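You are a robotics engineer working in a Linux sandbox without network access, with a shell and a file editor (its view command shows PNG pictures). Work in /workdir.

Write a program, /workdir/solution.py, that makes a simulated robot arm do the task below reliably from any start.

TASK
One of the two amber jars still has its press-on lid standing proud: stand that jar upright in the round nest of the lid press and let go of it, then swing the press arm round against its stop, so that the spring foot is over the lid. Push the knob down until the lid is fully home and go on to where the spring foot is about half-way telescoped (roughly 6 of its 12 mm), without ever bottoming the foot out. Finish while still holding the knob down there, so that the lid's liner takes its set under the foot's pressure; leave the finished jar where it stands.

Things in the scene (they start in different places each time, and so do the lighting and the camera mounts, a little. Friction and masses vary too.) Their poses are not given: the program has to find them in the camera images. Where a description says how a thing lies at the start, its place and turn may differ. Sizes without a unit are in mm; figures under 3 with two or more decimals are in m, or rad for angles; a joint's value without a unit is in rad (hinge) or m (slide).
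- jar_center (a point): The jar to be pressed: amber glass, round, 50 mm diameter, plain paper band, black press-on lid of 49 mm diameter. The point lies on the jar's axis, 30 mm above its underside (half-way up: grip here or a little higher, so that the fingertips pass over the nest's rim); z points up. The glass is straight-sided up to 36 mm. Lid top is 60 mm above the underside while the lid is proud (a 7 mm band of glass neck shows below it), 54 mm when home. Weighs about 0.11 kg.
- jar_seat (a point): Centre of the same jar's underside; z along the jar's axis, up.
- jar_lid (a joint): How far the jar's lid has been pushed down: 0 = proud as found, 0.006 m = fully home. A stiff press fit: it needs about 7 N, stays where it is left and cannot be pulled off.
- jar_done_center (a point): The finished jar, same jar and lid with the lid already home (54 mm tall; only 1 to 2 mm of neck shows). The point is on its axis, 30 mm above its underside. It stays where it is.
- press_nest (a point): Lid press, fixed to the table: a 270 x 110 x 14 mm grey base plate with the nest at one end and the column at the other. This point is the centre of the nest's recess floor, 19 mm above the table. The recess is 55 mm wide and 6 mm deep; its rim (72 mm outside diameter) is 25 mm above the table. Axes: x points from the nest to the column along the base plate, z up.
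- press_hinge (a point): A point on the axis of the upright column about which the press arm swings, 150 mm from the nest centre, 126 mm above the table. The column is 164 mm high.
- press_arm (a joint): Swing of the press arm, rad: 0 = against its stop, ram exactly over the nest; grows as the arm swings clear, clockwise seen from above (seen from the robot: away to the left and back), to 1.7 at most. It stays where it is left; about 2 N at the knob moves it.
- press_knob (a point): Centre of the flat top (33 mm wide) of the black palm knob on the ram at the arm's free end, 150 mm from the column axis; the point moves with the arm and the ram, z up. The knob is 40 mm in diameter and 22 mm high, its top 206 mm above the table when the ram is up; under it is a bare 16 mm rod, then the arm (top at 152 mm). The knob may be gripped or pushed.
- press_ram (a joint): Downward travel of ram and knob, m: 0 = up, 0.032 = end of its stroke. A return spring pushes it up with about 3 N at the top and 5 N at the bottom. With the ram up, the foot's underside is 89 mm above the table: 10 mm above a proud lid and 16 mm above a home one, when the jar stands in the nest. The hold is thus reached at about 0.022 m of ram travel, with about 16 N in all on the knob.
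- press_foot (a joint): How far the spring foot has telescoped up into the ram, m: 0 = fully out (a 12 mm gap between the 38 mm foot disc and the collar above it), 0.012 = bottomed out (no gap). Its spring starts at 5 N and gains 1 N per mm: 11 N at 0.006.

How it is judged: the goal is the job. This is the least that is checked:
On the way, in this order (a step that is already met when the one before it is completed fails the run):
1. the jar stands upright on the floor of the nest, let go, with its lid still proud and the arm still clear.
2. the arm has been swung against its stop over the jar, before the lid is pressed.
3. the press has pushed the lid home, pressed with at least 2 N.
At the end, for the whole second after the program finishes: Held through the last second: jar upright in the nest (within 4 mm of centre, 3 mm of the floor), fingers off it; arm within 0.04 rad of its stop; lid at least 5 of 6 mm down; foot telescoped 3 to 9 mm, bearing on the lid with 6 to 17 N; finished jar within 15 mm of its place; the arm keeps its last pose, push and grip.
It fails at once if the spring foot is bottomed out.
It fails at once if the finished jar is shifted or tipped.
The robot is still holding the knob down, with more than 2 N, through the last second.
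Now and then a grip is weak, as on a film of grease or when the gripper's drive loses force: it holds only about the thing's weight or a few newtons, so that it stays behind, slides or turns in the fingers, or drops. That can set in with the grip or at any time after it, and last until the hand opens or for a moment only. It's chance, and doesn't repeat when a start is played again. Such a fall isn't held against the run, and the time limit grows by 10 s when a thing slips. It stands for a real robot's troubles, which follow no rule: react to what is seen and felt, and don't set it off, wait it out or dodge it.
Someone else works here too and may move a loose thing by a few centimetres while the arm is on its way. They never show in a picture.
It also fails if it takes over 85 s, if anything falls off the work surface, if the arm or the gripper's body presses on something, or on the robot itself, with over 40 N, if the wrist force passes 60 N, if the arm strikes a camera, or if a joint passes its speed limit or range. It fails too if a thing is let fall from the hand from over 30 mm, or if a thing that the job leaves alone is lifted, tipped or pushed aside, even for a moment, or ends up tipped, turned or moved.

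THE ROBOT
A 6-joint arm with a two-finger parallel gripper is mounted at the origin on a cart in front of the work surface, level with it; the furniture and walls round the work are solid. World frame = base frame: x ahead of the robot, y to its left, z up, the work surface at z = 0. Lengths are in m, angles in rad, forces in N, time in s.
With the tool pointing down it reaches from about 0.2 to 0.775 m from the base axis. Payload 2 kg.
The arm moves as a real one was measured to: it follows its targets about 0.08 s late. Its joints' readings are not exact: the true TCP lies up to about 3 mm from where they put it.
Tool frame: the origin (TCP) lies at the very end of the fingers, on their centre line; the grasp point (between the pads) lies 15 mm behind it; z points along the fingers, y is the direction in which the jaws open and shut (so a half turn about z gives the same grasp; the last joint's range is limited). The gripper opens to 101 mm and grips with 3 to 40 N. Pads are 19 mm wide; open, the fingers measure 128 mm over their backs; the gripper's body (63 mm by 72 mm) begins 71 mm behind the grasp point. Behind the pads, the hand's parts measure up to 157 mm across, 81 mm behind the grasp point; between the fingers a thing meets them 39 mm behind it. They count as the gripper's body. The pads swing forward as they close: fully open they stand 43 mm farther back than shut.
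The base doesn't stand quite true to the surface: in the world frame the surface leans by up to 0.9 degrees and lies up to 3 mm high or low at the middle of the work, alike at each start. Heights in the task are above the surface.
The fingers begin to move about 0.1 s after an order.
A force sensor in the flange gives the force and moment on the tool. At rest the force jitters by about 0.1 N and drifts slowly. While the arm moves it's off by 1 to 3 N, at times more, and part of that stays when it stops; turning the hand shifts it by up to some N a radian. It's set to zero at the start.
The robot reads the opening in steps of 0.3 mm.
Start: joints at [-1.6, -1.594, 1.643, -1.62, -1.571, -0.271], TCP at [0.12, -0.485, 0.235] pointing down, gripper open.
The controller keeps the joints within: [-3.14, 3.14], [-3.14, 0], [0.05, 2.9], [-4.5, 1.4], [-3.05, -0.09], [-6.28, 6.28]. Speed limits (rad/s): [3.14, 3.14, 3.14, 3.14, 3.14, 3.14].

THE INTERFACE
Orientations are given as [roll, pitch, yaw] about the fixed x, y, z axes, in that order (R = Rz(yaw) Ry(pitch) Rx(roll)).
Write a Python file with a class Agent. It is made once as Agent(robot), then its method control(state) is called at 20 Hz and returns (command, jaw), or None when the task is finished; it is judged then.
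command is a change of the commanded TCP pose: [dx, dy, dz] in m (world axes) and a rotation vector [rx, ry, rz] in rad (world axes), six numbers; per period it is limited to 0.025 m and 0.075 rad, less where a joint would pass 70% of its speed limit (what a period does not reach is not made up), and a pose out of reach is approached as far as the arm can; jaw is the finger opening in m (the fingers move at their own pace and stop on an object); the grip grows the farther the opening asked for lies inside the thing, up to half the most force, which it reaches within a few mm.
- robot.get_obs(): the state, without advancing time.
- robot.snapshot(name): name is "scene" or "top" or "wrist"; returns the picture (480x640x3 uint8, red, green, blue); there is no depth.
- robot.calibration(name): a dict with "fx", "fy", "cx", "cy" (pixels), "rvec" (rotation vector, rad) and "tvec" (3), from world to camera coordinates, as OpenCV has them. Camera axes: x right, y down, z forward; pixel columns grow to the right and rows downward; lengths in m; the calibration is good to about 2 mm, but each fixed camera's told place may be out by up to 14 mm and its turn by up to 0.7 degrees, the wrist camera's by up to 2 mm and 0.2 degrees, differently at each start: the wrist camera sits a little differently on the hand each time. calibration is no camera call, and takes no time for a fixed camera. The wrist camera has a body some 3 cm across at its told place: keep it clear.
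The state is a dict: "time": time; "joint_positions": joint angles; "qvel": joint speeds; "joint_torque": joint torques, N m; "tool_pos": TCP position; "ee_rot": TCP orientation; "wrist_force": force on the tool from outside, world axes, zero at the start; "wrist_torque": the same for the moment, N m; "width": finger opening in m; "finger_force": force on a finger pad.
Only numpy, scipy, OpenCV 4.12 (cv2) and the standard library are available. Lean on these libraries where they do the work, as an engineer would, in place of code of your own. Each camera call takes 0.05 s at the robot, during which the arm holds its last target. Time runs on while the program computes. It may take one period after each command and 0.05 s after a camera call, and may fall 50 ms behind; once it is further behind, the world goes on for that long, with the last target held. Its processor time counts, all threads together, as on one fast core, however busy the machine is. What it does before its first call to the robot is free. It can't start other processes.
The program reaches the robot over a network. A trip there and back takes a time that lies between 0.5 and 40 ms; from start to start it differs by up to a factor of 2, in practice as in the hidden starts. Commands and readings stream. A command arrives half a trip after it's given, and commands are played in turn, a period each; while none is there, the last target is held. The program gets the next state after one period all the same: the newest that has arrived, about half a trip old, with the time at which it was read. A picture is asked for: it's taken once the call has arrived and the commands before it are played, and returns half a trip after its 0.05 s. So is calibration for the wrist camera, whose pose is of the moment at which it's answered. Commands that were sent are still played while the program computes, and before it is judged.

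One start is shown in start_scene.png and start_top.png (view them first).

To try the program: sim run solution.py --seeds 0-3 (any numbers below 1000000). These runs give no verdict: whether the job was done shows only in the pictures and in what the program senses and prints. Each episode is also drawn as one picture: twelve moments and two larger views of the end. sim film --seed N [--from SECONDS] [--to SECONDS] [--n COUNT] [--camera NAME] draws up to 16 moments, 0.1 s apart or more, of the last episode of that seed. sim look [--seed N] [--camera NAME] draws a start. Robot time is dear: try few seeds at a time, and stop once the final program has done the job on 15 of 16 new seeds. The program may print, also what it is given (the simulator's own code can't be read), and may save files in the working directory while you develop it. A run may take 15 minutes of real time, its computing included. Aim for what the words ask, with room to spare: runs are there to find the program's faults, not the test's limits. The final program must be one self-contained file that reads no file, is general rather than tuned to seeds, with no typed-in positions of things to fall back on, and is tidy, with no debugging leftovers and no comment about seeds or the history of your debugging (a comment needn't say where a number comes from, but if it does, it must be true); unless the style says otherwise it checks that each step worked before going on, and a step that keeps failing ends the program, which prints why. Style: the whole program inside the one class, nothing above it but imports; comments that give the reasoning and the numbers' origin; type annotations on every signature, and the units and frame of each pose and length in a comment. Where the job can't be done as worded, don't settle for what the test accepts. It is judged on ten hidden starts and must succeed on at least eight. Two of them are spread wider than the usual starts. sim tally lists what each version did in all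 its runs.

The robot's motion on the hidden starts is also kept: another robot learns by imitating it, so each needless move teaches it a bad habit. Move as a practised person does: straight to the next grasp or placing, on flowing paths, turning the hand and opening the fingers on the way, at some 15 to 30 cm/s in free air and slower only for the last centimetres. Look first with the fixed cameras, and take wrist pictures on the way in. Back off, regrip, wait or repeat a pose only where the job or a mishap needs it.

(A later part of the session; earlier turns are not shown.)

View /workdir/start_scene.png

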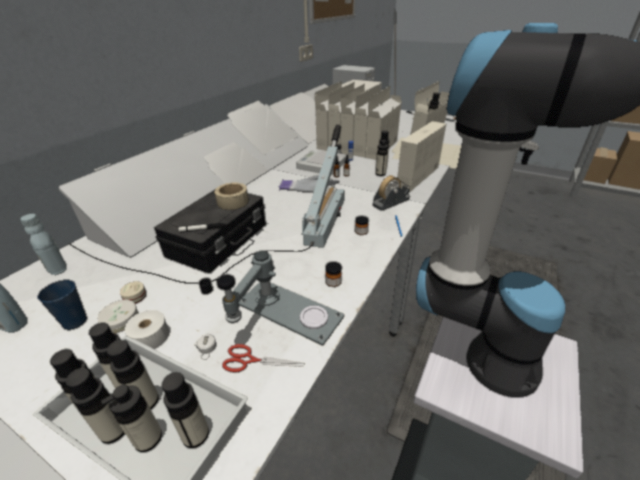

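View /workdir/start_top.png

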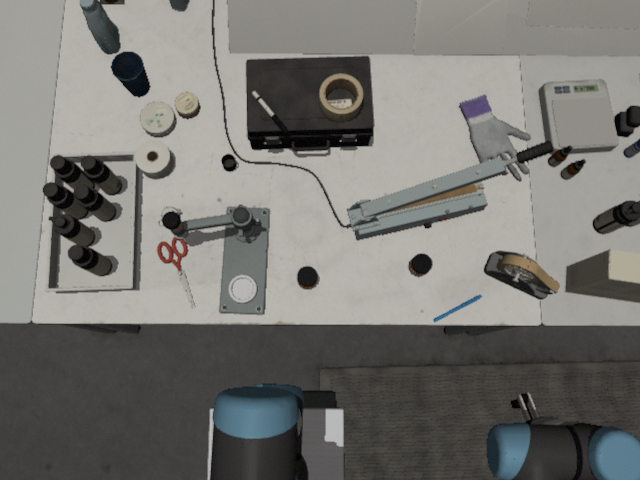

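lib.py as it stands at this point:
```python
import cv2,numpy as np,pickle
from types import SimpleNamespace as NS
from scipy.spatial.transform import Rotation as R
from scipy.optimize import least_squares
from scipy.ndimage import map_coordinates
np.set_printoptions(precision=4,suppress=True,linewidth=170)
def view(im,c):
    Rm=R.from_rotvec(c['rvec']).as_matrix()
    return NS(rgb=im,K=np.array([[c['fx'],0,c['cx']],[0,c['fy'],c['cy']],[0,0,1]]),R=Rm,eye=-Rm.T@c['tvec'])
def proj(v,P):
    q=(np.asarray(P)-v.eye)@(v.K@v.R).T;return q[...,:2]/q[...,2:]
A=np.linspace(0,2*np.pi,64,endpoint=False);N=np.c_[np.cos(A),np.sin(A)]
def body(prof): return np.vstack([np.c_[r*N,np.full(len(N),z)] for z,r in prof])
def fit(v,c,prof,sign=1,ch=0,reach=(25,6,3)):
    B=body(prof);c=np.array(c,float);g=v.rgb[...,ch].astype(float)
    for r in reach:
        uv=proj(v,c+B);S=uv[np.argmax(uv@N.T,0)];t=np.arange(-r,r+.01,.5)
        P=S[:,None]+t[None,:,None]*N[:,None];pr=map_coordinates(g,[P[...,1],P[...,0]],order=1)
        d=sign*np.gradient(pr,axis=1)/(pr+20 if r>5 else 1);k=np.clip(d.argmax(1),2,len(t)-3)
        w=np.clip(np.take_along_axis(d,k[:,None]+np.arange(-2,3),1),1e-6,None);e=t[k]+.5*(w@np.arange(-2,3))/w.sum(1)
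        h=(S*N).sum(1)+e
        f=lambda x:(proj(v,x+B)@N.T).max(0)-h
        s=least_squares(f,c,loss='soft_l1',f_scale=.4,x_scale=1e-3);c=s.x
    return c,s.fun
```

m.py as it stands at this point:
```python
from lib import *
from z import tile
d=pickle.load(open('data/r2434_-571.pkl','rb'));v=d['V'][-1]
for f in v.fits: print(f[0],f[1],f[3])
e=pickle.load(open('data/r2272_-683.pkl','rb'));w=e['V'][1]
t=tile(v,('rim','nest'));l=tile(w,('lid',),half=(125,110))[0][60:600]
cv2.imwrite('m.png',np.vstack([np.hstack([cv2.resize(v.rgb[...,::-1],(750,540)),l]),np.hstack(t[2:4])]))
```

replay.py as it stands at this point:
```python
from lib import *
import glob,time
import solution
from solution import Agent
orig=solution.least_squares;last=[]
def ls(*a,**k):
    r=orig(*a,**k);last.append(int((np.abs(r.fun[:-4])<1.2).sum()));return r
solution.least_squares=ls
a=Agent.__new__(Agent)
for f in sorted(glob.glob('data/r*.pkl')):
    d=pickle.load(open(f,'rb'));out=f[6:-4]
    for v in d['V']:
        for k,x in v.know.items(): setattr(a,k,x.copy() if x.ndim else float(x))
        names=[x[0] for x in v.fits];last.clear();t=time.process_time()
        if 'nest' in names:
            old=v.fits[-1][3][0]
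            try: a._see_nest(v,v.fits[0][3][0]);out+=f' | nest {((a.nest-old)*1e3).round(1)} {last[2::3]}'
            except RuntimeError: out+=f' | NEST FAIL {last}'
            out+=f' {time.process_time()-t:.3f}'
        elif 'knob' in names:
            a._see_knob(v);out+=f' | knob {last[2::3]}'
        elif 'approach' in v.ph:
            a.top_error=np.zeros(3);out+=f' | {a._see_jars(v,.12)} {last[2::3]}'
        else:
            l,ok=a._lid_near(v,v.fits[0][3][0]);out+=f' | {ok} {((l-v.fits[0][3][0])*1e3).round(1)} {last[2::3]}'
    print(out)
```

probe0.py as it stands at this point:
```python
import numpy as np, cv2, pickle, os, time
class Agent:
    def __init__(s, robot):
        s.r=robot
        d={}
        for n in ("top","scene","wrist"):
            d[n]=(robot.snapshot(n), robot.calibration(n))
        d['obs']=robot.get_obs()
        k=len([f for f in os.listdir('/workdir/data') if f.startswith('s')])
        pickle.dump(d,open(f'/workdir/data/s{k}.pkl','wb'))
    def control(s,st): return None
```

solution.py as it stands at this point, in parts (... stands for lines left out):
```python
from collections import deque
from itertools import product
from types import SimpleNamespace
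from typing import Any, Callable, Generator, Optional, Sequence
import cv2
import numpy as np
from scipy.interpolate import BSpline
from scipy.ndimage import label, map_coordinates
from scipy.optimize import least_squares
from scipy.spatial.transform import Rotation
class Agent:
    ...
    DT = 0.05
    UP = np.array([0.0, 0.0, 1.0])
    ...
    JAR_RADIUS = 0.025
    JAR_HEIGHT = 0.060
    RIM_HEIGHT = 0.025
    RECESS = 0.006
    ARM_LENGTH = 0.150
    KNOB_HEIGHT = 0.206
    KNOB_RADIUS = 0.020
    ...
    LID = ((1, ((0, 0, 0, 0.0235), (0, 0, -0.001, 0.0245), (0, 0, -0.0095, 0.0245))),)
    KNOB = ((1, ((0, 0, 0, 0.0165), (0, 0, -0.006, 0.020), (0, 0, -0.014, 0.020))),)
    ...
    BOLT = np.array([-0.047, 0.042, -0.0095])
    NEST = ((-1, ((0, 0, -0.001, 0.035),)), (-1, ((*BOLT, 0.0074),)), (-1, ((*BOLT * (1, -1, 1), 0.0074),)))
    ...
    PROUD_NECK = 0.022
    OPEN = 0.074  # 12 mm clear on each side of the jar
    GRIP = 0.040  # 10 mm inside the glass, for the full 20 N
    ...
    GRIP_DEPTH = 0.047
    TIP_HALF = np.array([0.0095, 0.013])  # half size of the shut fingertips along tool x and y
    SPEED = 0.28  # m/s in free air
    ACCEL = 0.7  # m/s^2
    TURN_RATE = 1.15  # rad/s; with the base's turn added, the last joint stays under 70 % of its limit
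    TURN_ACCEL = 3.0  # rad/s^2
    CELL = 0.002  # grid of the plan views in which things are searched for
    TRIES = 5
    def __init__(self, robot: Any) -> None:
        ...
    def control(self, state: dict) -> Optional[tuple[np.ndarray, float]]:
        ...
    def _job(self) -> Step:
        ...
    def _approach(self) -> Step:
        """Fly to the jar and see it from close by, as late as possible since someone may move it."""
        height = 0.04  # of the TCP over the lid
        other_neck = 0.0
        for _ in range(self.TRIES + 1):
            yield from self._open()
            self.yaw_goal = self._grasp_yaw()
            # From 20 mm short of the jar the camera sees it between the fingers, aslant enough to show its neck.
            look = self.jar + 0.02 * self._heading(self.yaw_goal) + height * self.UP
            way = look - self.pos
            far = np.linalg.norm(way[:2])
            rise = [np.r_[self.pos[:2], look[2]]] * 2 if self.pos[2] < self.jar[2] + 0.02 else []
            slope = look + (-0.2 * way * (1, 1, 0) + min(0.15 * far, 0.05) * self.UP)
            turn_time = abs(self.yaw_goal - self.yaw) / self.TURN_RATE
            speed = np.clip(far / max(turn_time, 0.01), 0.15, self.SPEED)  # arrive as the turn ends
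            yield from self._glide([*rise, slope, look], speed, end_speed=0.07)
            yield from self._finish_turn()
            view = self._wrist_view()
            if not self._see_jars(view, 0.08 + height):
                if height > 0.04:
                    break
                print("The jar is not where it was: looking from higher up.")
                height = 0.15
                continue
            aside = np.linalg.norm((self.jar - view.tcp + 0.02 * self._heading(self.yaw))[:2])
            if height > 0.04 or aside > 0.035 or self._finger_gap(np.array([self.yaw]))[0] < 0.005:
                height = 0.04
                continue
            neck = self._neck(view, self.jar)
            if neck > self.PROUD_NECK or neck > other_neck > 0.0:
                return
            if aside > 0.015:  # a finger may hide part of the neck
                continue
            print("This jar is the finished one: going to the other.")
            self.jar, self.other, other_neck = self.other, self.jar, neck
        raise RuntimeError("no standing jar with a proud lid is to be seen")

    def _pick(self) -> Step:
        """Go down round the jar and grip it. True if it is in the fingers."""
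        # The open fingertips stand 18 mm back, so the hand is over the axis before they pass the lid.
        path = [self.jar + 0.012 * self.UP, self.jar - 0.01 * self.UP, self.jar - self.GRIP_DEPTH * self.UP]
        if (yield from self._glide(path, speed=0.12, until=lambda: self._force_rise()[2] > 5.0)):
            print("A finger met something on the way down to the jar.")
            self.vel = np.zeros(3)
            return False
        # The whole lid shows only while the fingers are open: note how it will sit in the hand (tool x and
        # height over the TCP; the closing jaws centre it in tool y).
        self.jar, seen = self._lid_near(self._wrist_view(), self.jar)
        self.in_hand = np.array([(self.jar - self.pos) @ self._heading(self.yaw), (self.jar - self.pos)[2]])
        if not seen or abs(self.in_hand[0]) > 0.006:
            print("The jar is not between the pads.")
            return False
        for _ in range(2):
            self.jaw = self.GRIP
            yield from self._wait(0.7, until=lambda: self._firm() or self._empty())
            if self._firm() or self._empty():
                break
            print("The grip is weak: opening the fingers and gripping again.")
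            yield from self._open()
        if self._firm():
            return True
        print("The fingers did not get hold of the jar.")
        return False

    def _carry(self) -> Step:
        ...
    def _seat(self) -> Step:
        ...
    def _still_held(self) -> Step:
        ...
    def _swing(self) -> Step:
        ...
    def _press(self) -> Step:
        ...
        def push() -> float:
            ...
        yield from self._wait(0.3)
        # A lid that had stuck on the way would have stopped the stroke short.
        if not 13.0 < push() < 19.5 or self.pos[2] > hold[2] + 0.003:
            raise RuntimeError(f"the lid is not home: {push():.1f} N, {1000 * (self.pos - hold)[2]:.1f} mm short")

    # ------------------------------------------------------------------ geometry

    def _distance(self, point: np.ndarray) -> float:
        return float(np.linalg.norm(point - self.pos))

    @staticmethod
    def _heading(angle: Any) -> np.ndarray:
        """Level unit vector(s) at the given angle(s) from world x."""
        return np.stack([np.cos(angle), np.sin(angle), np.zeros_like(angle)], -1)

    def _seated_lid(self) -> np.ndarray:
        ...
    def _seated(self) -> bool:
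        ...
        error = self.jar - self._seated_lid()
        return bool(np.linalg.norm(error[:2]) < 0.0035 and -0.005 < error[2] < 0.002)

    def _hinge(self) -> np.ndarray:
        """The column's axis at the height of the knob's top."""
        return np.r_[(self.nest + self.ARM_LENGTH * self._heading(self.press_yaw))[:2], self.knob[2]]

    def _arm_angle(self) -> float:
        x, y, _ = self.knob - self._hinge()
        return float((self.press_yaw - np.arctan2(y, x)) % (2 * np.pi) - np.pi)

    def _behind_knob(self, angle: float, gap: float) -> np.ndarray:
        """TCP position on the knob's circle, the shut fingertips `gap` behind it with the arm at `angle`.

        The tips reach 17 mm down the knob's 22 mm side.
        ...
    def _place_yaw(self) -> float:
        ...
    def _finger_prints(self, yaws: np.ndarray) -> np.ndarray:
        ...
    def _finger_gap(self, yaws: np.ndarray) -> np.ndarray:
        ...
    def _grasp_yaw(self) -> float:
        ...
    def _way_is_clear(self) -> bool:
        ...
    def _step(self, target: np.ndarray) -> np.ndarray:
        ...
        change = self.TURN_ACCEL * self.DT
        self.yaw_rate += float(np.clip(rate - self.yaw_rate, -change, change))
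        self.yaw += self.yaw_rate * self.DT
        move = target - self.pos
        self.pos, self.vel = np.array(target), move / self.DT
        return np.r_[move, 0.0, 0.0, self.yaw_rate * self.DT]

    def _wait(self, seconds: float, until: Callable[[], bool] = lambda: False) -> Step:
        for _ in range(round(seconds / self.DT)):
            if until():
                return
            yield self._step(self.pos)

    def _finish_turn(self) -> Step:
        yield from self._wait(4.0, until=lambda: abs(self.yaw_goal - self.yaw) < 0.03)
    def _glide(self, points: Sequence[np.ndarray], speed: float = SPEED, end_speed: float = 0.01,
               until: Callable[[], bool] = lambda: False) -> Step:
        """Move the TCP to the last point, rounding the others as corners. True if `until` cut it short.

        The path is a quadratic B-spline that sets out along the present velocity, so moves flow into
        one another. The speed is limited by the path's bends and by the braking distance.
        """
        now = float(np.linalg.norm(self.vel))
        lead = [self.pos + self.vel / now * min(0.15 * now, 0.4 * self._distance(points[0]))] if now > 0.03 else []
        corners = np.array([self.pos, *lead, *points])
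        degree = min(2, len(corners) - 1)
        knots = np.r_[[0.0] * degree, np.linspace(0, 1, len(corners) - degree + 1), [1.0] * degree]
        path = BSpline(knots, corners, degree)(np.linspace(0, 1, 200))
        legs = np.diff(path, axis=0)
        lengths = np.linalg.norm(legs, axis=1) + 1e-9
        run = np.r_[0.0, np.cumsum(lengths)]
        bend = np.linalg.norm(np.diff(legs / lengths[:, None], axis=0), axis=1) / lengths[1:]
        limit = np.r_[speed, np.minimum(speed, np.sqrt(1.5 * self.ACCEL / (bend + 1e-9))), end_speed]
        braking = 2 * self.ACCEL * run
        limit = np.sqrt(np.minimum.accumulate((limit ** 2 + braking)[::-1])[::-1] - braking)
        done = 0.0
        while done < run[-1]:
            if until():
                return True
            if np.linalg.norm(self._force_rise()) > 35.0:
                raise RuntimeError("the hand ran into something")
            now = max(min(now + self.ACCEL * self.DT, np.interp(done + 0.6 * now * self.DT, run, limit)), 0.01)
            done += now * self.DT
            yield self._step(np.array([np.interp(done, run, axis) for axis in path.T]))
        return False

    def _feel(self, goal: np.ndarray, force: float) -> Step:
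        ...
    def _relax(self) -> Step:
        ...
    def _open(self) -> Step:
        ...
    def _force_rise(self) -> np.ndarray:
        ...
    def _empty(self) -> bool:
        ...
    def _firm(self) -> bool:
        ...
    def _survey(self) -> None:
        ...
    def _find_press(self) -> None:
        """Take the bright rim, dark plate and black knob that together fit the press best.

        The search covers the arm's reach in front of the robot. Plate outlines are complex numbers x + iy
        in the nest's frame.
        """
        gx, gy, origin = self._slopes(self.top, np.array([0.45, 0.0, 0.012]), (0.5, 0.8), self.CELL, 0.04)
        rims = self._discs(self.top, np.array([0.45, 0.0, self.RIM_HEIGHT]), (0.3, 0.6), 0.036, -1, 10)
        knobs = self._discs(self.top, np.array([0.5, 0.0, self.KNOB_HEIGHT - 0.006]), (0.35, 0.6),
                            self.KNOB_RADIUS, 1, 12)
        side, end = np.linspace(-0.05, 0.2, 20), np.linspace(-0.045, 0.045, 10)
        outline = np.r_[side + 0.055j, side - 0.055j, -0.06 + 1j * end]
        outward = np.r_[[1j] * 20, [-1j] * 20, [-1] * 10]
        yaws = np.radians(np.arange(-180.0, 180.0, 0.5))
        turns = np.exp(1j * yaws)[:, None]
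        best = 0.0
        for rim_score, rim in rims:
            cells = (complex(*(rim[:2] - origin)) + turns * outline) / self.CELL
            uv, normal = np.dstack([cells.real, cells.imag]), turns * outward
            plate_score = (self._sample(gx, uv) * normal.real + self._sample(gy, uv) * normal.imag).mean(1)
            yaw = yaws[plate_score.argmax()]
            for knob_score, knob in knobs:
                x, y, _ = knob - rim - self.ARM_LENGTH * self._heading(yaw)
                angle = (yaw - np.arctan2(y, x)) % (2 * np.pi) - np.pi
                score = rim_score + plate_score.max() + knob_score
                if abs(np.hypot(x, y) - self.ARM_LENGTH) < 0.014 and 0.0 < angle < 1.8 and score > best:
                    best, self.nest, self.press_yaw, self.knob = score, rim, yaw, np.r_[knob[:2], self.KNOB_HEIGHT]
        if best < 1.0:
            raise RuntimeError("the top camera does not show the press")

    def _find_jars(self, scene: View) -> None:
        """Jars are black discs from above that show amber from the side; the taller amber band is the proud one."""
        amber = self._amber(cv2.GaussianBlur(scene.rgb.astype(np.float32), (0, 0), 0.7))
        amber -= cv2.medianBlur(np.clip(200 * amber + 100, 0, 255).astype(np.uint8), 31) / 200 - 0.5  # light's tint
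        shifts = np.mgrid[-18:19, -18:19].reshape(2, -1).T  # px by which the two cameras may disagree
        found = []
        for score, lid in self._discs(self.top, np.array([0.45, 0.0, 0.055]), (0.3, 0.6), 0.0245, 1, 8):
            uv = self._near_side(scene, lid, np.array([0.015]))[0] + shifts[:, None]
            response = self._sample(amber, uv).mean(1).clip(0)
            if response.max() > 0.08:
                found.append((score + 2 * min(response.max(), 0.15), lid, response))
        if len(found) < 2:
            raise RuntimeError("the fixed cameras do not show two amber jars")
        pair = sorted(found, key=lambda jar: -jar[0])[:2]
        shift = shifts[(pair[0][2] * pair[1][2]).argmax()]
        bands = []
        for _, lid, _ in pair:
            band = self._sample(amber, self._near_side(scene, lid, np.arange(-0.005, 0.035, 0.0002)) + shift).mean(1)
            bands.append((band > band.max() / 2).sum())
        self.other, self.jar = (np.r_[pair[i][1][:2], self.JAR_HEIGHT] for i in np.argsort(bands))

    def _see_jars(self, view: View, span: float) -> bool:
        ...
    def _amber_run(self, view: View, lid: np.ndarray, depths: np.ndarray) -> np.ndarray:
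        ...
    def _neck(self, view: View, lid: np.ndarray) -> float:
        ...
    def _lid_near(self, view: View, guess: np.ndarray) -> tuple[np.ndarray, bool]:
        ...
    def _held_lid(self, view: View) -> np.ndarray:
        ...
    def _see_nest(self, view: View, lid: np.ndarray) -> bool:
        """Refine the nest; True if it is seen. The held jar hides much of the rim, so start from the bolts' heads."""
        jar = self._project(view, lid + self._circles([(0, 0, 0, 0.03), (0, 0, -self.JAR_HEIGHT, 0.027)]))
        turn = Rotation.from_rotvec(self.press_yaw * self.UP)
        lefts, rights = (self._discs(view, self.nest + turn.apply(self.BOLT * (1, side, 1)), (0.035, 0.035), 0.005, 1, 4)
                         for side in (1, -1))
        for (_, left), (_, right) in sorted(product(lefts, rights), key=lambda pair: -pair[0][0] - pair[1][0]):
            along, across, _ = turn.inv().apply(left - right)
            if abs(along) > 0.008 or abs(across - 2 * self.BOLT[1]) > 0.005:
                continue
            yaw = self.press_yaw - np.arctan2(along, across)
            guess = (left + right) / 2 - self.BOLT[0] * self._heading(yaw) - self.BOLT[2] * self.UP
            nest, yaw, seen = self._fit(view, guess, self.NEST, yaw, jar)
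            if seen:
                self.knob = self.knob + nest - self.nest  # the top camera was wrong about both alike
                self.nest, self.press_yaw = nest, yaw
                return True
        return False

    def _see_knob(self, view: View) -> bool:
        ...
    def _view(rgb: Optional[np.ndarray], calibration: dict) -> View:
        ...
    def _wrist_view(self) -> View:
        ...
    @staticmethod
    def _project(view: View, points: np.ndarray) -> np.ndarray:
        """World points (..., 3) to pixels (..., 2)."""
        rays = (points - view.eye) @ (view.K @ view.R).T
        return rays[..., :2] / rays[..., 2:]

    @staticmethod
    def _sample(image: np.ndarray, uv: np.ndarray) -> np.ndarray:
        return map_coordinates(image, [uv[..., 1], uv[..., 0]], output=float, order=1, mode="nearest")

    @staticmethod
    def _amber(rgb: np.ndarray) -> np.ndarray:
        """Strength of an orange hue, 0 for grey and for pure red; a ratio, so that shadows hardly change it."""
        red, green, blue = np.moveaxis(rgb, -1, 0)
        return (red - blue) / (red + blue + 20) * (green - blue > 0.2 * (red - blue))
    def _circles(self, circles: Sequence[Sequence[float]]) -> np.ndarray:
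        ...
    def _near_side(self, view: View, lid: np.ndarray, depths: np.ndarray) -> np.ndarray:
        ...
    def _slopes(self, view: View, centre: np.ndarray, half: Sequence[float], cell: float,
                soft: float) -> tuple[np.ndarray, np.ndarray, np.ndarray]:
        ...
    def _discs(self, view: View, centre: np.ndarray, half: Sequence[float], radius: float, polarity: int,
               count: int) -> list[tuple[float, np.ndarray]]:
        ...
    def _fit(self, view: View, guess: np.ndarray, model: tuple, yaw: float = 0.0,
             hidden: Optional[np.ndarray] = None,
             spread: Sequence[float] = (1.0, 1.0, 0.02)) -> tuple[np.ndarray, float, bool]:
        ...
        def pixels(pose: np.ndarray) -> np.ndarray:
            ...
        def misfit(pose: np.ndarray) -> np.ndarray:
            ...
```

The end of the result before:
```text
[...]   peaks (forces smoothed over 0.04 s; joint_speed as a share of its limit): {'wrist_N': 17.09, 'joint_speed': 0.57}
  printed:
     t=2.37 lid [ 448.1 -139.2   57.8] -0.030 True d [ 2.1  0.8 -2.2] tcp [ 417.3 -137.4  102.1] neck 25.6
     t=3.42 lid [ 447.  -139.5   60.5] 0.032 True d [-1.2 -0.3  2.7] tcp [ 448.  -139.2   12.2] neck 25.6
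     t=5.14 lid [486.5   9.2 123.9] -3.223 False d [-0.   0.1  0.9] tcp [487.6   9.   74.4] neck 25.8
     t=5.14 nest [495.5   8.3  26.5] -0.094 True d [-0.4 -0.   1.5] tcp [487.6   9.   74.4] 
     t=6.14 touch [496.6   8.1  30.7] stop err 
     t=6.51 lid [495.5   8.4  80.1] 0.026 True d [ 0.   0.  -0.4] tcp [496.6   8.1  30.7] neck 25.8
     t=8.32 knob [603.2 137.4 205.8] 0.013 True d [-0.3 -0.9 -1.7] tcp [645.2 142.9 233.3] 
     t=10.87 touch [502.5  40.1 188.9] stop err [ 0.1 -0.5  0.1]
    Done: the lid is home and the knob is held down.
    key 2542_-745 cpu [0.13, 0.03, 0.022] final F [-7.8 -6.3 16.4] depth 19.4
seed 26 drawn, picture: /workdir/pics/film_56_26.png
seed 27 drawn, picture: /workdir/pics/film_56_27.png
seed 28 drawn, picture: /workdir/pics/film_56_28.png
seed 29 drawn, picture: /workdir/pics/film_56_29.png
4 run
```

```bash
cd /workdir; python3 - <<'E'
s=open('solution.py').read()
def rep(a,b):
    global s
    assert s.count(a)==1,(s.count(a),a)
    s=s.replace(a,b)
rep('''            aside = np.linalg.norm((self.jar - view.tcp + 0.02 * self._heading(self.yaw))[:2])
            if height > 0.04 or aside > 0.035 or self._finger_gap''','''            if height > 0.04 or self._finger_gap''')
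rep('''            if aside > 0.015:  # a finger may hide part of the neck
                continue
''','''            if np.linalg.norm((self.jar - view.tcp + 0.02 * self._heading(self.yaw))[:2]) > 0.015:
                continue  # off to one side, where a finger may hide part of the neck
''')
rep('''        path = [self.jar + 0.012 * self.UP, self.jar - 0.01 * self.UP, self.jar - self.GRIP_DEPTH * self.UP]
''','''        corner = np.clip(0.5 * np.linalg.norm((self.jar - self.pos)[:2]), 0.012, 0.035)
        path = [self.jar + height * self.UP for height in (corner, -0.01, -self.GRIP_DEPTH)]
''')
open('solution.py','w').write(s)
E
cat > m.py <<'E'
from lib import *
import glob,os
fs=sorted(glob.glob('data/r*.pkl'),key=os.path.getmtime)
im=np.full((900,1400,3),255,np.uint8)
for n,f in enumerate(fs[::-1]):
    d=pickle.load(open(f,'rb'));L=d['L'];P=[l for l in L if l[4].startswith('_press')]
    if not P: continue
    z=np.array([l[0]['tool_pos'][2] for l in P]);F=np.array([l[0]['wrist_force'][2] for l in P]);k=z.argmax()+4
    rest=np.median(F[k:k+6]);i=k+np.nonzero(F[k:]-rest>2.2)[0][0];j=k+np.nonzero(F[k:]-rest>6.5)[0][0]
    S=[l for l in L if l[4].startswith('_seat')];W=[l for l in L if l[4].startswith('_swing')]
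    print(f[6:-4],'travel %.1f foot %.1f F %.1f'%(((z[i]+z[i-1])/2-z[-1])*1e3,((z[j]+z[j-1])/2-z[-1])*1e3-6,F[-1]-rest),'seat peak %.0f swing peak %.0f'%(max(l[0]['wrist_force'][2] for l in S),max(np.linalg.norm(l[0]['wrist_force']-W[0][0]['wrist_force']) for l in W)))
    if n<3:
        t=np.array([l[0]['time'] for l in L]);p=np.array([l[0]['tool_pos'] for l in L]);v=np.linalg.norm(np.diff(p,axis=0),axis=1)/np.diff(t).clip(.01)
        for y,c in ((v,(0,0,255)),(p[1:,2],(255,0,0))): cv2.polylines(im,[np.c_[t[1:]*90,300*(n+1)-10-y*900].astype(np.int32)],False,c,2)
cv2.imwrite('m.png',im)
E
python3 m.py
```

View /workdir/m.png

```bash
cd /workdir; sed -n 14,290p solution.py; awk 'length>120{print FILENAME": "FNR" "length}' solution.py
```

```text
2182_-658 travel 21.7 foot 6.0 F 16.1 seat peak 13 swing peak 6
2224_-902 travel 11.9 foot 5.9 F 13.4 seat peak 11 swing peak 7
2542_-745 travel 21.6 foot 5.9 F 16.3 seat peak 11 swing peak 8
2423_-669 travel 21.8 foot 6.0 F 15.7 seat peak 15 swing peak 8
2303_-559 travel 21.6 foot 5.9 F 15.8 seat peak 2 swing peak 7
2329_-728 travel 21.9 foot 6.1 F 15.5 seat peak 4 swing peak 8
2457_-624 travel 21.7 foot 6.0 F 16.7 seat peak 16 swing peak 8
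2477_-792 travel 22.7 foot 6.0 F 15.8 seat peak 15 swing peak 7
2434_-571 travel 21.7 foot 5.9 F 16.1 seat peak 11 swing peak 6
2240_-809 travel 21.8 foot 6.0 F 16.5 seat peak 3 swing peak 8
2362_-728 travel 21.8 foot 6.0 F 16.0 seat peak 10 swing peak 9
2187_-733 travel 21.7 foot 5.9 F 15.7 seat peak 12 swing peak 7
2352_-848 travel 21.8 foot 6.0 F 16.1 seat peak 15 swing peak 7
2509_-795 travel 22.6 foot 6.0 F 15.8 seat peak 15 swing peak 6
2259_-654 travel 21.9 foot 6.1 F 15.8 seat peak 11 swing peak 7
2276_-750 travel 21.8 foot 6.0 F 16.5 seat peak 15 swing peak 6
2272_-683 travel 21.7 foot 5.9 F 15.7 seat peak 13 swing peak 8
2505_-669 travel 18.7 foot 5.8 F 14.5 seat peak 9 swing peak 8
2299_-686 travel 22.7 foot 6.0 F 16.7 seat peak 13 swing peak 9
2259_-656 travel 21.8 foot 6.0 F 15.9 seat peak 10 swing peak 8
2239_-699 travel 15.0 foot 6.0 F 14.5 seat peak 16 swing peak 8
2404_-768 travel 21.7 foot 6.0 F 15.6 seat peak 3 swing peak 7
2314_-850 travel 22.6 foot 6.0 F 16.6 seat peak 15 swing peak 7
2459_-593 travel 21.7 foot 6.0 F 16.4 seat peak 14 swing peak 7
2397_-754 travel 22.5 foot 5.9 F 16.0 seat peak 10 swing peak 8
2540_-753 travel 21.7 foot 5.9 F 15.7 seat peak 15 swing peak 7
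2466_-640 travel 20.7 foot 5.0 F 14.2 seat peak 15 swing peak 9
2566_-563 travel 20.6 foot 4.9 F 15.0 seat peak 12 swing peak 10
```

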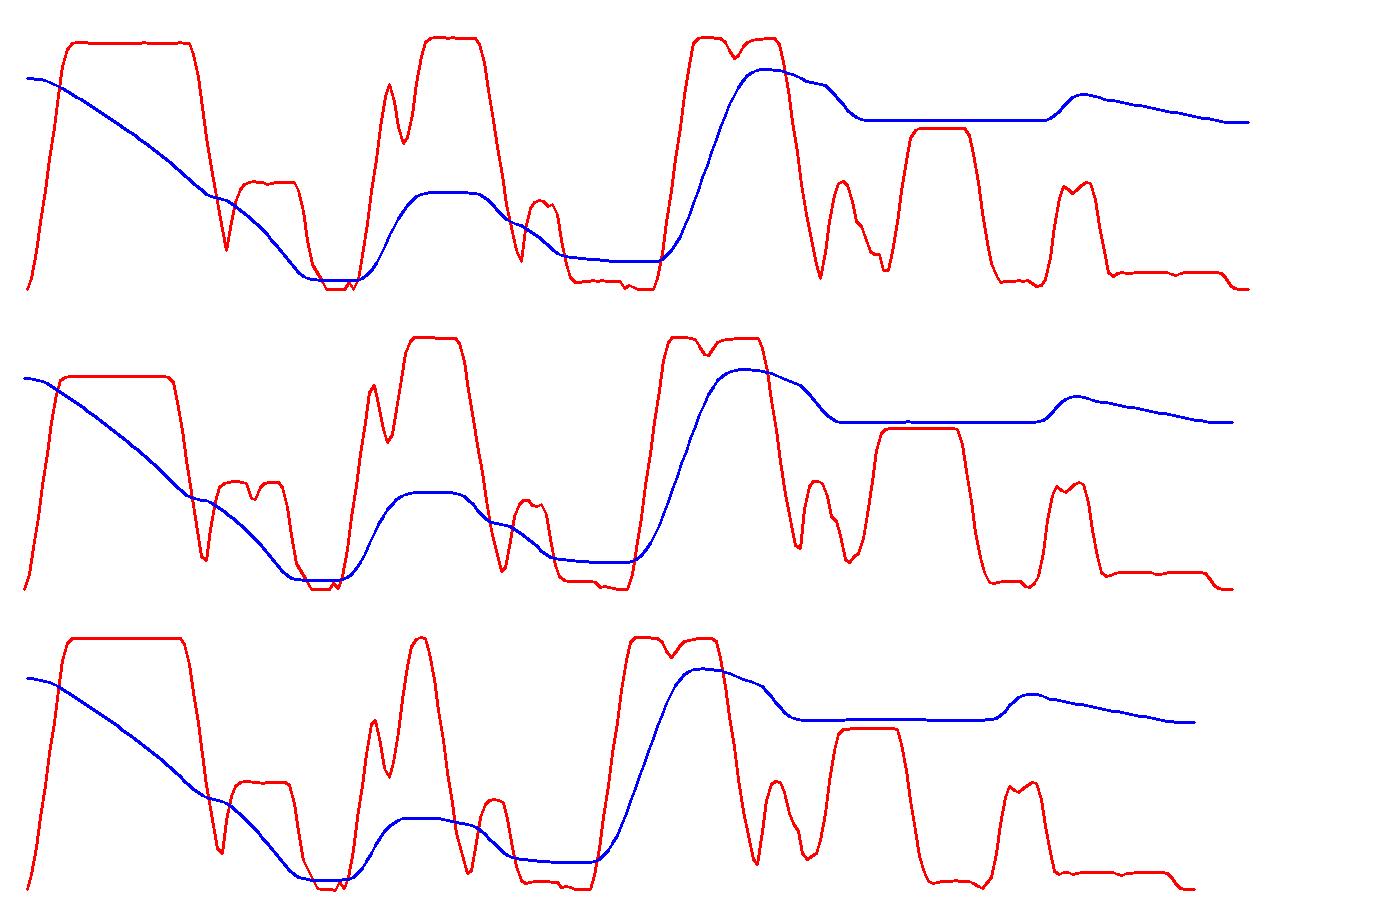

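```text
class Agent:
    """Stand the jar with the proud lid in the nest, swing the press arm over it, hold the knob down.

    Lengths are in m, angles in rad, forces in N and times in s. Positions are in the world frame
    unless a comment says otherwise. The hand always points down; its yaw is the heading of tool x,
    the side on which the wrist camera sits. The jaws open at right angles to that.

    The fixed cameras (good to 1 or 2 cm) say where to go; a wrist picture taken on the way in gives
    each thing to about 1 mm; touch confirms the nest's floor, the arm's stop and the lid.
    """

    # A step of the job: yields one command per period, and returns its result.
    Step = Generator[np.ndarray, None, Any]
    # A picture and its camera: rgb, K, R (world to camera axes) and eye (the camera's place).
    View = SimpleNamespace

    DT = 0.05
    UP = np.array([0.0, 0.0, 1.0])

    # Sizes from the task description.
    JAR_RADIUS = 0.025
    JAR_HEIGHT = 0.060
    RIM_HEIGHT = 0.025
    RECESS = 0.006
    ARM_LENGTH = 0.150
    KNOB_HEIGHT = 0.206
    KNOB_RADIUS = 0.020

    # Outlines for the wrist camera, measured in its pictures. A model is a list of round parts, each
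    # (polarity, circles): polarity is 1 for dark on bright and -1 for bright on dark, a circle is
    # (x, y, z, radius) in the thing's own frame, whose origin is the centre of its top.
    LID = ((1, ((0, 0, 0, 0.0235), (0, 0, -0.001, 0.0245), (0, 0, -0.0095, 0.0245))),)
    KNOB = ((1, ((0, 0, 0, 0.0165), (0, 0, -0.006, 0.020), (0, 0, -0.014, 0.020))),)
    # The nest: its bright rim and the washers of the two bolts at the plate's free end.
    BOLT = np.array([-0.047, 0.042, -0.0095])
    NEST = ((-1, ((0, 0, -0.001, 0.035),)), (-1, ((*BOLT, 0.0074),)), (-1, ((*BOLT * (1, -1, 1), 0.0074),)))
    # The wrist camera sees the amber end, at the paper band, about 25 mm below the top of a proud lid
    # and about 19 mm below that of a lid that is home.
    PROUD_NECK = 0.022

    OPEN = 0.074  # 12 mm clear on each side of the jar
    GRIP = 0.040  # 10 mm inside the glass, for the full 20 N
    # TCP below the lid's top. The pads stand about 8 mm back at this opening, so they hold the top of
    # the straight glass, their tips clear the nest's rim and the lid clears the palm.
    GRIP_DEPTH = 0.047
    TIP_HALF = np.array([0.0095, 0.013])  # half size of the shut fingertips along tool x and y

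    SPEED = 0.28  # m/s in free air
    ACCEL = 0.7  # m/s^2
    TURN_RATE = 1.15  # rad/s; with the base's turn added, the last joint stays under 70 % of its limit
    TURN_ACCEL = 3.0  # rad/s^2
    CELL = 0.002  # grid of the plan views in which things are searched for
    TRIES = 5

    def __init__(self, robot: Any) -> None:
        self.robot = robot
        self.state = robot.get_obs()
        # The commanded TCP position, its velocity, the hand's yaw and the finger opening.
        self.pos = np.array(self.state["tool_pos"])
        self.vel = np.zeros(3)
        self.yaw = self.yaw_goal = float(self.state["ee_rot"][2])
        self.yaw_rate = 0.0
        self.jaw = float(self.state["width"])
        self.forces = deque([np.array(self.state["wrist_force"])] * 8, maxlen=8)
        # The wrist camera in the tool frame, taken once at rest so that later pictures need one call only.
        camera = self._view(None, robot.calibration("wrist"))
        hand = Rotation.from_euler("xyz", self.state["ee_rot"]).as_matrix()
        self.mount = SimpleNamespace(K=camera.K, R=camera.R @ hand, eye=hand.T @ (camera.eye - self.pos))
        self.job = self._job()

    def control(self, state: dict) -> Optional[tuple[np.ndarray, float]]:
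        self.state = state
        self.forces.append(np.array(state["wrist_force"]))
        try:
            return next(self.job), self.jaw
        except StopIteration:
            print("Done: the lid is home and the knob is held down.")
        except RuntimeError as error:
            print(f"Gave up: {error}.")
        return None

    # ------------------------------------------------------------------ the job

    def _job(self) -> Step:
        self._survey()
        for _ in range(self.TRIES):
            yield from self._approach()
            if self._seated():  # it slipped into place
                break
            if (yield from self._pick()) and (yield from self._carry()) and (yield from self._seat()):
                break
        else:
            raise RuntimeError("the jar could not be stood in the nest")
        for _ in range(self.TRIES):
            if (yield from self._swing()):
                break
        else:
            raise RuntimeError("the press arm cannot be swung against its stop")
        yield from self._press()

    def _approach(self) -> Step:
        """Fly to the jar and see it from close by, as late as possible since someone may move it."""
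        height = 0.04  # of the TCP over the lid
        other_neck = 0.0
        for _ in range(self.TRIES + 1):
            yield from self._open()
            self.yaw_goal = self._grasp_yaw()
            # From 20 mm short of the jar the camera sees it between the fingers, aslant enough to show its neck.
            look = self.jar + 0.02 * self._heading(self.yaw_goal) + height * self.UP
            way = look - self.pos
            far = np.linalg.norm(way[:2])
            rise = [np.r_[self.pos[:2], look[2]]] * 2 if self.pos[2] < self.jar[2] + 0.02 else []
            slope = look + (-0.2 * way * (1, 1, 0) + min(0.15 * far, 0.05) * self.UP)
            turn_time = abs(self.yaw_goal - self.yaw) / self.TURN_RATE
            speed = np.clip(far / max(turn_time, 0.01), 0.15, self.SPEED)  # arrive as the turn ends
            yield from self._glide([*rise, slope, look], speed, end_speed=0.07)
            yield from self._finish_turn()
            view = self._wrist_view()
            if not self._see_jars(view, 0.08 + height):
                if height > 0.04:
                    break
                print("The jar is not where it was: looking from higher up.")
                height = 0.15
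                continue
            if height > 0.04 or self._finger_gap(np.array([self.yaw]))[0] < 0.005:
                height = 0.04
                continue
            neck = self._neck(view, self.jar)
            if neck > self.PROUD_NECK or neck > other_neck > 0.0:
                return
            if np.linalg.norm((self.jar - view.tcp + 0.02 * self._heading(self.yaw))[:2]) > 0.015:
                continue  # off to one side, where a finger may hide part of the neck
            print("This jar is the finished one: going to the other.")
            self.jar, self.other, other_neck = self.other, self.jar, neck
        raise RuntimeError("no standing jar with a proud lid is to be seen")

    def _pick(self) -> Step:
        """Go down round the jar and grip it. True if it is in the fingers."""
        # The open fingertips stand 18 mm back, so the hand is over the axis before they pass the lid.
        corner = np.clip(0.5 * np.linalg.norm((self.jar - self.pos)[:2]), 0.012, 0.035)
        path = [self.jar + height * self.UP for height in (corner, -0.01, -self.GRIP_DEPTH)]
        if (yield from self._glide(path, speed=0.12, until=lambda: self._force_rise()[2] > 5.0)):
            print("A finger met something on the way down to the jar.")
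            self.vel = np.zeros(3)
            return False
        # The whole lid shows only while the fingers are open: note how it will sit in the hand (tool x and
        # height over the TCP; the closing jaws centre it in tool y).
        self.jar, seen = self._lid_near(self._wrist_view(), self.jar)
        self.in_hand = np.array([(self.jar - self.pos) @ self._heading(self.yaw), (self.jar - self.pos)[2]])
        if not seen or abs(self.in_hand[0]) > 0.006:
            print("The jar is not between the pads.")
            return False
        for _ in range(2):
            self.jaw = self.GRIP
            yield from self._wait(0.7, until=lambda: self._firm() or self._empty())
            if self._firm() or self._empty():
                break
            print("The grip is weak: opening the fingers and gripping again.")
            yield from self._open()
        if self._firm():
            return True
        print("The fingers did not get hold of the jar.")
        return False

    def _carry(self) -> Step:
        """Take the jar to 35 mm over the nest's rim. True if it is still in the fingers."""
        start = self.pos.copy()
        on_rim = self.nest + (self.JAR_HEIGHT - self.GRIP_DEPTH) * self.UP  # TCP with the jar at rim height
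        # Stay low, so that a jar that slips has not far to fall; but pass 40 mm above the finished jar.
        top = on_rim[2] + (0.042 if self._way_is_clear() else 0.07)
        path = [start + 0.03 * self.UP, np.r_[start[:2], top], np.r_[(start + on_rim)[:2] / 2, top],
                np.r_[on_rim[:2], top], on_rim + 0.035 * self.UP]
        self.yaw_goal = self._place_yaw()
        yield from self._glide(path, end_speed=0.04, until=self._empty)
        if not self._empty():
            yield from self._finish_turn()
        return (yield from self._still_held())

    def _seat(self) -> Step:
        """Lower the jar into the recess and let go. True if it is then seen to stand there."""
        for _ in range(self.TRIES):
            # Lid and nest are measured in one picture, so the errors of the arm and the camera mount cancel.
            view = self._wrist_view()
            lid = self._held_lid(view)
            if not self._see_nest(view, lid):
                print("The nest is not to be seen: looking from higher up.")
                yield from self._glide([self.pos + 0.015 * self.UP], speed=0.1)
                continue
            seat = view.tcp + self._seated_lid() - lid
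            # The jar is over the recess before it reaches the rim, and slow for the last 3 mm: the arm is stiff.
            path = [np.r_[seat[:2], max(self.pos[2] - 0.02, seat[2] + 0.014)], seat + 0.012 * self.UP,
                    seat + 0.003 * self.UP]
            if not (yield from self._glide(path, speed=0.1, until=lambda: self._force_rise()[2] > 4.0)):
                # In a weak grip the jar slides instead of pushing back, so go no more than 3 mm too far.
                yield from self._feel(seat - 0.003 * self.UP, 2.5)
            yield from self._relax()
            if not (yield from self._still_held()):
                return False
            if self.pos[2] < seat[2] + 0.003:
                break
            print("The jar met something above the nest's floor.")
            yield from self._glide([self.pos + 0.025 * self.UP], speed=0.1)
        else:
            raise RuntimeError("the jar does not go into the nest")
        yield from self._open()
        self.jar, seen = self._lid_near(self._wrist_view(), self._seated_lid())
        if seen and self._seated():
            return True
        print("The jar does not stand on the nest's floor.")
        return False

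    def _still_held(self) -> Step:
        """True if the jar is in the fingers. If not, stop and expect it under the hand."""
        if not self._empty():
            return True
        print("The jar slipped out of the fingers.")
        self.jar = np.r_[self.state["tool_pos"][:2], self.JAR_HEIGHT]
        yield from self._glide([self.pos + 0.1 * self.vel + 0.002 * self.UP])
        return False

    def _swing(self) -> Step:
        """Shut the fingers, put them behind the knob and sweep it round. True if the stop is felt over the nest.

        The hand keeps its yaw: the round knob slides over the fingertips, which cannot bind the arm as a
        grip would, and the force sensor's offset stays as it is.
        """
        start = self.pos.copy()
        over = self._behind_knob(self._arm_angle(), 0.012) + 0.04 * self.UP
        crest = over[2] + 0.015
        path = [np.r_[start[:2], min(start[2] + 0.05, crest)], np.r_[start[:2], crest], np.r_[over[:2], crest], over]
        for command in self._glide(path, end_speed=0.06):
            if self.pos[2] > self.jar[2] + 0.012:  # the fingertips are above the lid
                self.jaw = 0.0
            yield command
        if not self._see_knob(self._wrist_view()):
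            print("The knob is not to be seen.")
            return False
        angle = self._arm_angle()
        behind = self._behind_knob(angle, 0.012)
        # Meet the knob gently, sweep briskly to 4 mm before the stop, and feel for it.
        yield from self._glide([behind + 0.012 * self.UP, behind, self._behind_knob(angle, 0.003)], 0.12, 0.04)
        yield from self._glide([self._behind_knob(angle, -0.003)], 0.04, 0.04)
        arc = [self._behind_knob(a, 0.0) for a in np.arange(0.025, max(angle - 0.06, 0.03), 0.07)[::-1]]
        touched = yield from self._glide(arc, speed=0.18, until=lambda: np.linalg.norm(self._force_rise()) > 15.0)
        if not touched:
            touched = yield from self._feel(self._behind_knob(-0.06, 0.0), 4.0)
        yield from self._relax()
        if touched and self._distance(self._behind_knob(0.0, 0.0)) < 0.005:
            return True
        print("The press arm did not meet its stop over the nest.")
        x, y, _ = self.pos - self._hinge()  # expect the knob 30 mm (0.2 rad) ahead of the fingers
        self.knob = self._hinge() + self.ARM_LENGTH * self._heading(np.arctan2(y, x) + 0.2)
        return False

    def _press(self) -> Step:
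        """Step onto the knob and push it down until the foot is half-way telescoped."""
        top = np.r_[self.nest[:2], self.knob[2]]
        clear = self._behind_knob(0.0, 0.005)
        above = top + 0.012 * self.UP
        yield from self._glide([clear, np.r_[clear[:2], above[2]], above, top + 0.005 * self.UP], 0.12, 0.02)
        rest = float(np.median(self.forces, axis=0)[2])

        def push() -> float:
            return self.forces[-1][2] - rest

        # The return spring takes about 4 N; the force steps to over 8 N as the foot meets the lid.
        if not (yield from self._glide([top - 0.022 * self.UP], 0.02, 0.02, until=lambda: push() > 6.5)):
            raise RuntimeError("the foot did not meet the lid")
        # From there, 6 mm take the lid home and 6 mm telescope the foot. The step is felt about 0.5 mm late
        # and the arm gives 1 mm under the load. The foot would bottom out at 22 N, so stop well before that.
        hold = np.r_[top[:2], self.state["tool_pos"][2] - 0.0125]
        if (yield from self._glide([hold], speed=0.02, until=lambda: push() > 17.5)):
            yield from self._relax()
        yield from self._wait(0.3)
        # A lid that had stuck on the way would have stopped the stroke short.
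        if not 13.0 < push() < 19.5 or self.pos[2] > hold[2] + 0.003:
            raise RuntimeError(f"the lid is not home: {push():.1f} N, {1000 * (self.pos - hold)[2]:.1f} mm short")
solution.py: 563 121
```

```bash
cd /workdir; python3 - <<'E'
s=open('solution.py').read()
def rep(a,b):
    global s
    assert s.count(a)==1,(s.count(a),a)
    s=s.replace(a,b)
rep("(0, 0, -0.006, 0.020), (0, 0, -0.014, 0.020)","(0, 0, -0.008, 0.020), (0, 0, -0.016, 0.020)")
rep("above = top + 0.012 * self.UP","above = top + 0.013 * self.UP")
rep('''        lefts, rights = (self._discs(view, self.nest + turn.apply(self.BOLT * (1, side, 1)), (0.035, 0.035), 0.005, 1, 4)
                         for side in (1, -1))
''','''        bolts = self.nest + turn.apply([self.BOLT, self.BOLT * (1, -1, 1)])
        lefts, rights = (self._discs(view, bolt, (0.035, 0.035), 0.005, 1, 4) for bolt in bolts)
''')
rep('''    BOLT = np.array([-0.047, 0.042, -0.0095])
''','''    BOLT = np.array([-0.047, 0.042, -0.0095])  # the left washer; x points to the column
''')
rep('''    TIP_HALF = np.array([0.0095, 0.013])  # half size of the shut fingertips along tool x and y
''','''    # Half size of the shut fingertips along tool x (the pads' width) and y (from the wrist picture).
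    TIP_HALF = np.array([0.0095, 0.013])
''')
rep('''    def _job(self) -> Step:
''','''    def _job(self) -> Step:
        """Each step checks its own result; one that went wrong is taken up again from a fresh look."""
''')
rep('''        other_neck = 0.0
''','''        other_neck = 0.0  # once both jars have been looked at, the longer neck decides
''')
rep('''                height = 0.04
                continue
''','''                height = 0.04
                continue  # seen from too high up, or the fingers must be turned away from the finished jar
''')
rep('''    def _distance(self, point: np.ndarray) -> float:
''','''    def _distance(self, point: np.ndarray) -> float:
        """From the commanded TCP position to a point."""
''')
rep('''    def _arm_angle(self) -> float:
''','''    def _arm_angle(self) -> float:
        """Swing of the press arm: 0 at its stop, growing clockwise."""
''')
rep('''            if np.linalg.norm(self._force_rise()) > 35.0:
''','''            if np.linalg.norm(self._force_rise()) > 35.0:  # short of the 40 N that the robot may press with
''')
rep('''    def _wait(self, seconds: float, until: Callable[[], bool] = lambda: False) -> Step:
''','''    def _wait(self, seconds: float, until: Callable[[], bool] = lambda: False) -> Step:
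        """Hold the position for `seconds` at most."""
''')
rep('''    def _sample(image: np.ndarray, uv: np.ndarray) -> np.ndarray:
''','''    def _sample(image: np.ndarray, uv: np.ndarray) -> np.ndarray:
        """An image's values at pixels (..., 2), interpolated."""
''')
rep('''        if best < 1.0:
''','''        if best < 1.0:  # the real press scores 1.5 to 2
''')
rep('''            if response.max() > 0.08:
''','''            if response.max() > 0.08:  # jars give 0.17 or more, most other black discs about 0.03
''')
open('solution.py','w').write(s)
E
cat > m.py <<'E'
from lib import *
from solution import Agent
import solution,re,inspect
src=open('solution.py').read().replace("        if best < 1.0:","        self.best=best\n        if best < 1.0:");ns={};exec(src,ns);A=ns['Agent'];o=[]
for k in range(20):
    d=pickle.load(open(f'data/s{k}.pkl','rb'));a=A.__new__(A);a.top=view(*d['top']);a._find_press();o.append(round(float(a.best),2))
print(sorted(o))
E
python3 m.py; awk 'length>120{print FNR": "length}' solution.py; sim run solution.py --seeds 100-115
```

```text
[1.7, 1.72, 1.72, 1.73, 1.81, 1.87, 1.92, 1.95, 1.97, 1.99, 2.02, 2.02, 2.03, 2.05, 2.06, 2.07, 2.08, 2.11, 2.12, 2.13]
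seed 100: ran (15.25 s, 0.11 s of it while the program computed)
  peaks (forces smoothed over 0.04 s; joint_speed as a share of its limit): {'wrist_N': 17.41, 'joint_speed': 0.54}
  printed:
    Done: the lid is home and the knob is held down.
seed 101: ran (15.27 s, 0.11 s of it while the program computed)
  peaks (forces smoothed over 0.04 s; joint_speed as a share of its limit): {'wrist_N': 17.04, 'joint_speed': 0.54}
  printed:
    Done: the lid is home and the knob is held down.
seed 102: ran (17.14 s, 0.12 s of it while the program computed)
  peaks (forces smoothed over 0.04 s; joint_speed as a share of its limit): {'wrist_N': 16.67, 'joint_speed': 0.49}; upsets: ['jar was moved 26 mm at 1.3 s']
  printed:
    The jar does not stand on the nest's floor.
    Done: the lid is home and the knob is held down.
seed 103: ran (16.03 s, 0.1 s of it while the program computed)
  peaks (forces smoothed over 0.04 s; joint_speed as a share of its limit): {'wrist_N': 17.19, 'joint_speed': 0.52}; upsets: ['jar was moved 18 mm at 1.3 s']
  printed:
    Done: the lid is home and the knob is held down.
seed 104: ran (14.82 s, 0.11 s of it while the program computed)
  peaks (forces smoothed over 0.04 s; joint_speed as a share of its limit): {'wrist_N': 17.24, 'joint_speed': 0.57}
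  printed:
    Done: the lid is home and the knob is held down.
seed 105: ran (15.72 s, 0.11 s of it while the program computed)
  peaks (forces smoothed over 0.04 s; joint_speed as a share of its limit): {'wrist_N': 17.49, 'joint_speed': 0.58}; upsets: ['jar was moved 29 mm at 2.0 s']
  printed:
    Done: the lid is home and the knob is held down.
seed 106: ran (16.0 s, 0.11 s of it while the program computed)
  peaks (forces smoothed over 0.04 s; joint_speed as a share of its limit): {'wrist_N': 16.9, 'joint_speed': 0.53}
  printed:
    Done: the lid is home and the knob is held down.
seed 107: ran (15.12 s, 0.1 s of it while the program computed)
  peaks (forces smoothed over 0.04 s; joint_speed as a share of its limit): {'wrist_N': 17.04, 'joint_speed': 0.53}
  printed:
    Done: the lid is home and the knob is held down.
seed 108: ran (16.13 s, 0.12 s of it while the program computed)
  peaks (forces smoothed over 0.04 s; joint_speed as a share of its limit): {'wrist_N': 16.71, 'joint_speed': 0.54}; upsets: ['jar was moved 27 mm at 1.5 s']
  printed:
    Done: the lid is home and the knob is held down.
seed 109: ran (15.64 s, 0.13 s of it while the program computed)
  peaks (forces smoothed over 0.04 s; joint_speed as a share of its limit): {'wrist_N': 17.54, 'joint_speed': 0.51}
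  printed:
    Done: the lid is home and the knob is held down.
seed 110: ran (15.38 s, 0.1 s of it while the program computed)
  peaks (forces smoothed over 0.04 s; joint_speed as a share of its limit): {'wrist_N': 16.84, 'joint_speed': 0.54}
  printed:
    Done: the lid is home and the knob is held down.
seed 111: ran (16.08 s, 0.12 s of it while the program computed)
  peaks (forces smoothed over 0.04 s; joint_speed as a share of its limit): {'wrist_N': 16.72, 'joint_speed': 0.5}
  printed:
    Done: the lid is home and the knob is held down.
seed 112: ran (15.01 s, 0.1 s of it while the program computed)
  peaks (forces smoothed over 0.04 s; joint_speed as a share of its limit): {'wrist_N': 16.96, 'joint_speed': 0.55}
  printed:
    Done: the lid is home and the knob is held down.
seed 113: ran (15.8 s, 0.12 s of it while the program computed)
  peaks (forces smoothed over 0.04 s; joint_speed as a share of its limit): {'wrist_N': 17.36, 'joint_speed': 0.54}
  printed:
    Done: the lid is home and the knob is held down.
seed 114: ran (15.57 s, 0.12 s of it while the program computed)
  peaks (forces smoothed over 0.04 s; joint_speed as a share of its limit): {'wrist_N': 17.09, 'joint_speed': 0.51}
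  printed:
    Done: the lid is home and the knob is held down.
seed 115: ran (14.42 s, 0.12 s of it while the program computed)
  peaks (forces smoothed over 0.04 s; joint_speed as a share of its limit): {'wrist_N': 17.24, 'joint_speed': 0.55}
  printed:
    Done: the lid is home and the knob is held down.
seed 100 drawn, picture: /workdir/pics/film_72_100.png
seed 101 drawn, picture: /workdir/pics/film_72_101.png
seed 102 drawn, picture: /workdir/pics/film_72_102.png
seed 103 drawn, picture: /workdir/pics/film_72_103.png
seed 104 drawn, picture: /workdir/pics/film_72_104.png
seed 105 drawn, picture: /workdir/pics/film_72_105.png
seed 106 drawn, picture: /workdir/pics/film_72_106.png
seed 107 drawn, picture: /workdir/pics/film_72_107.png
seed 108 drawn, picture: /workdir/pics/film_72_108.png
seed 109 drawn, picture: /workdir/pics/film_72_109.png
seed 110 drawn, picture: /workdir/pics/film_72_110.png
seed 111 drawn, picture: /workdir/pics/film_72_111.png
seed 112 drawn, picture: /workdir/pics/film_72_112.png
seed 113 drawn, picture: /workdir/pics/film_72_113.png
seed 114 drawn, picture: /workdir/pics/film_72_114.png
seed 115 drawn, picture: /workdir/pics/film_72_115.png
16 run
```

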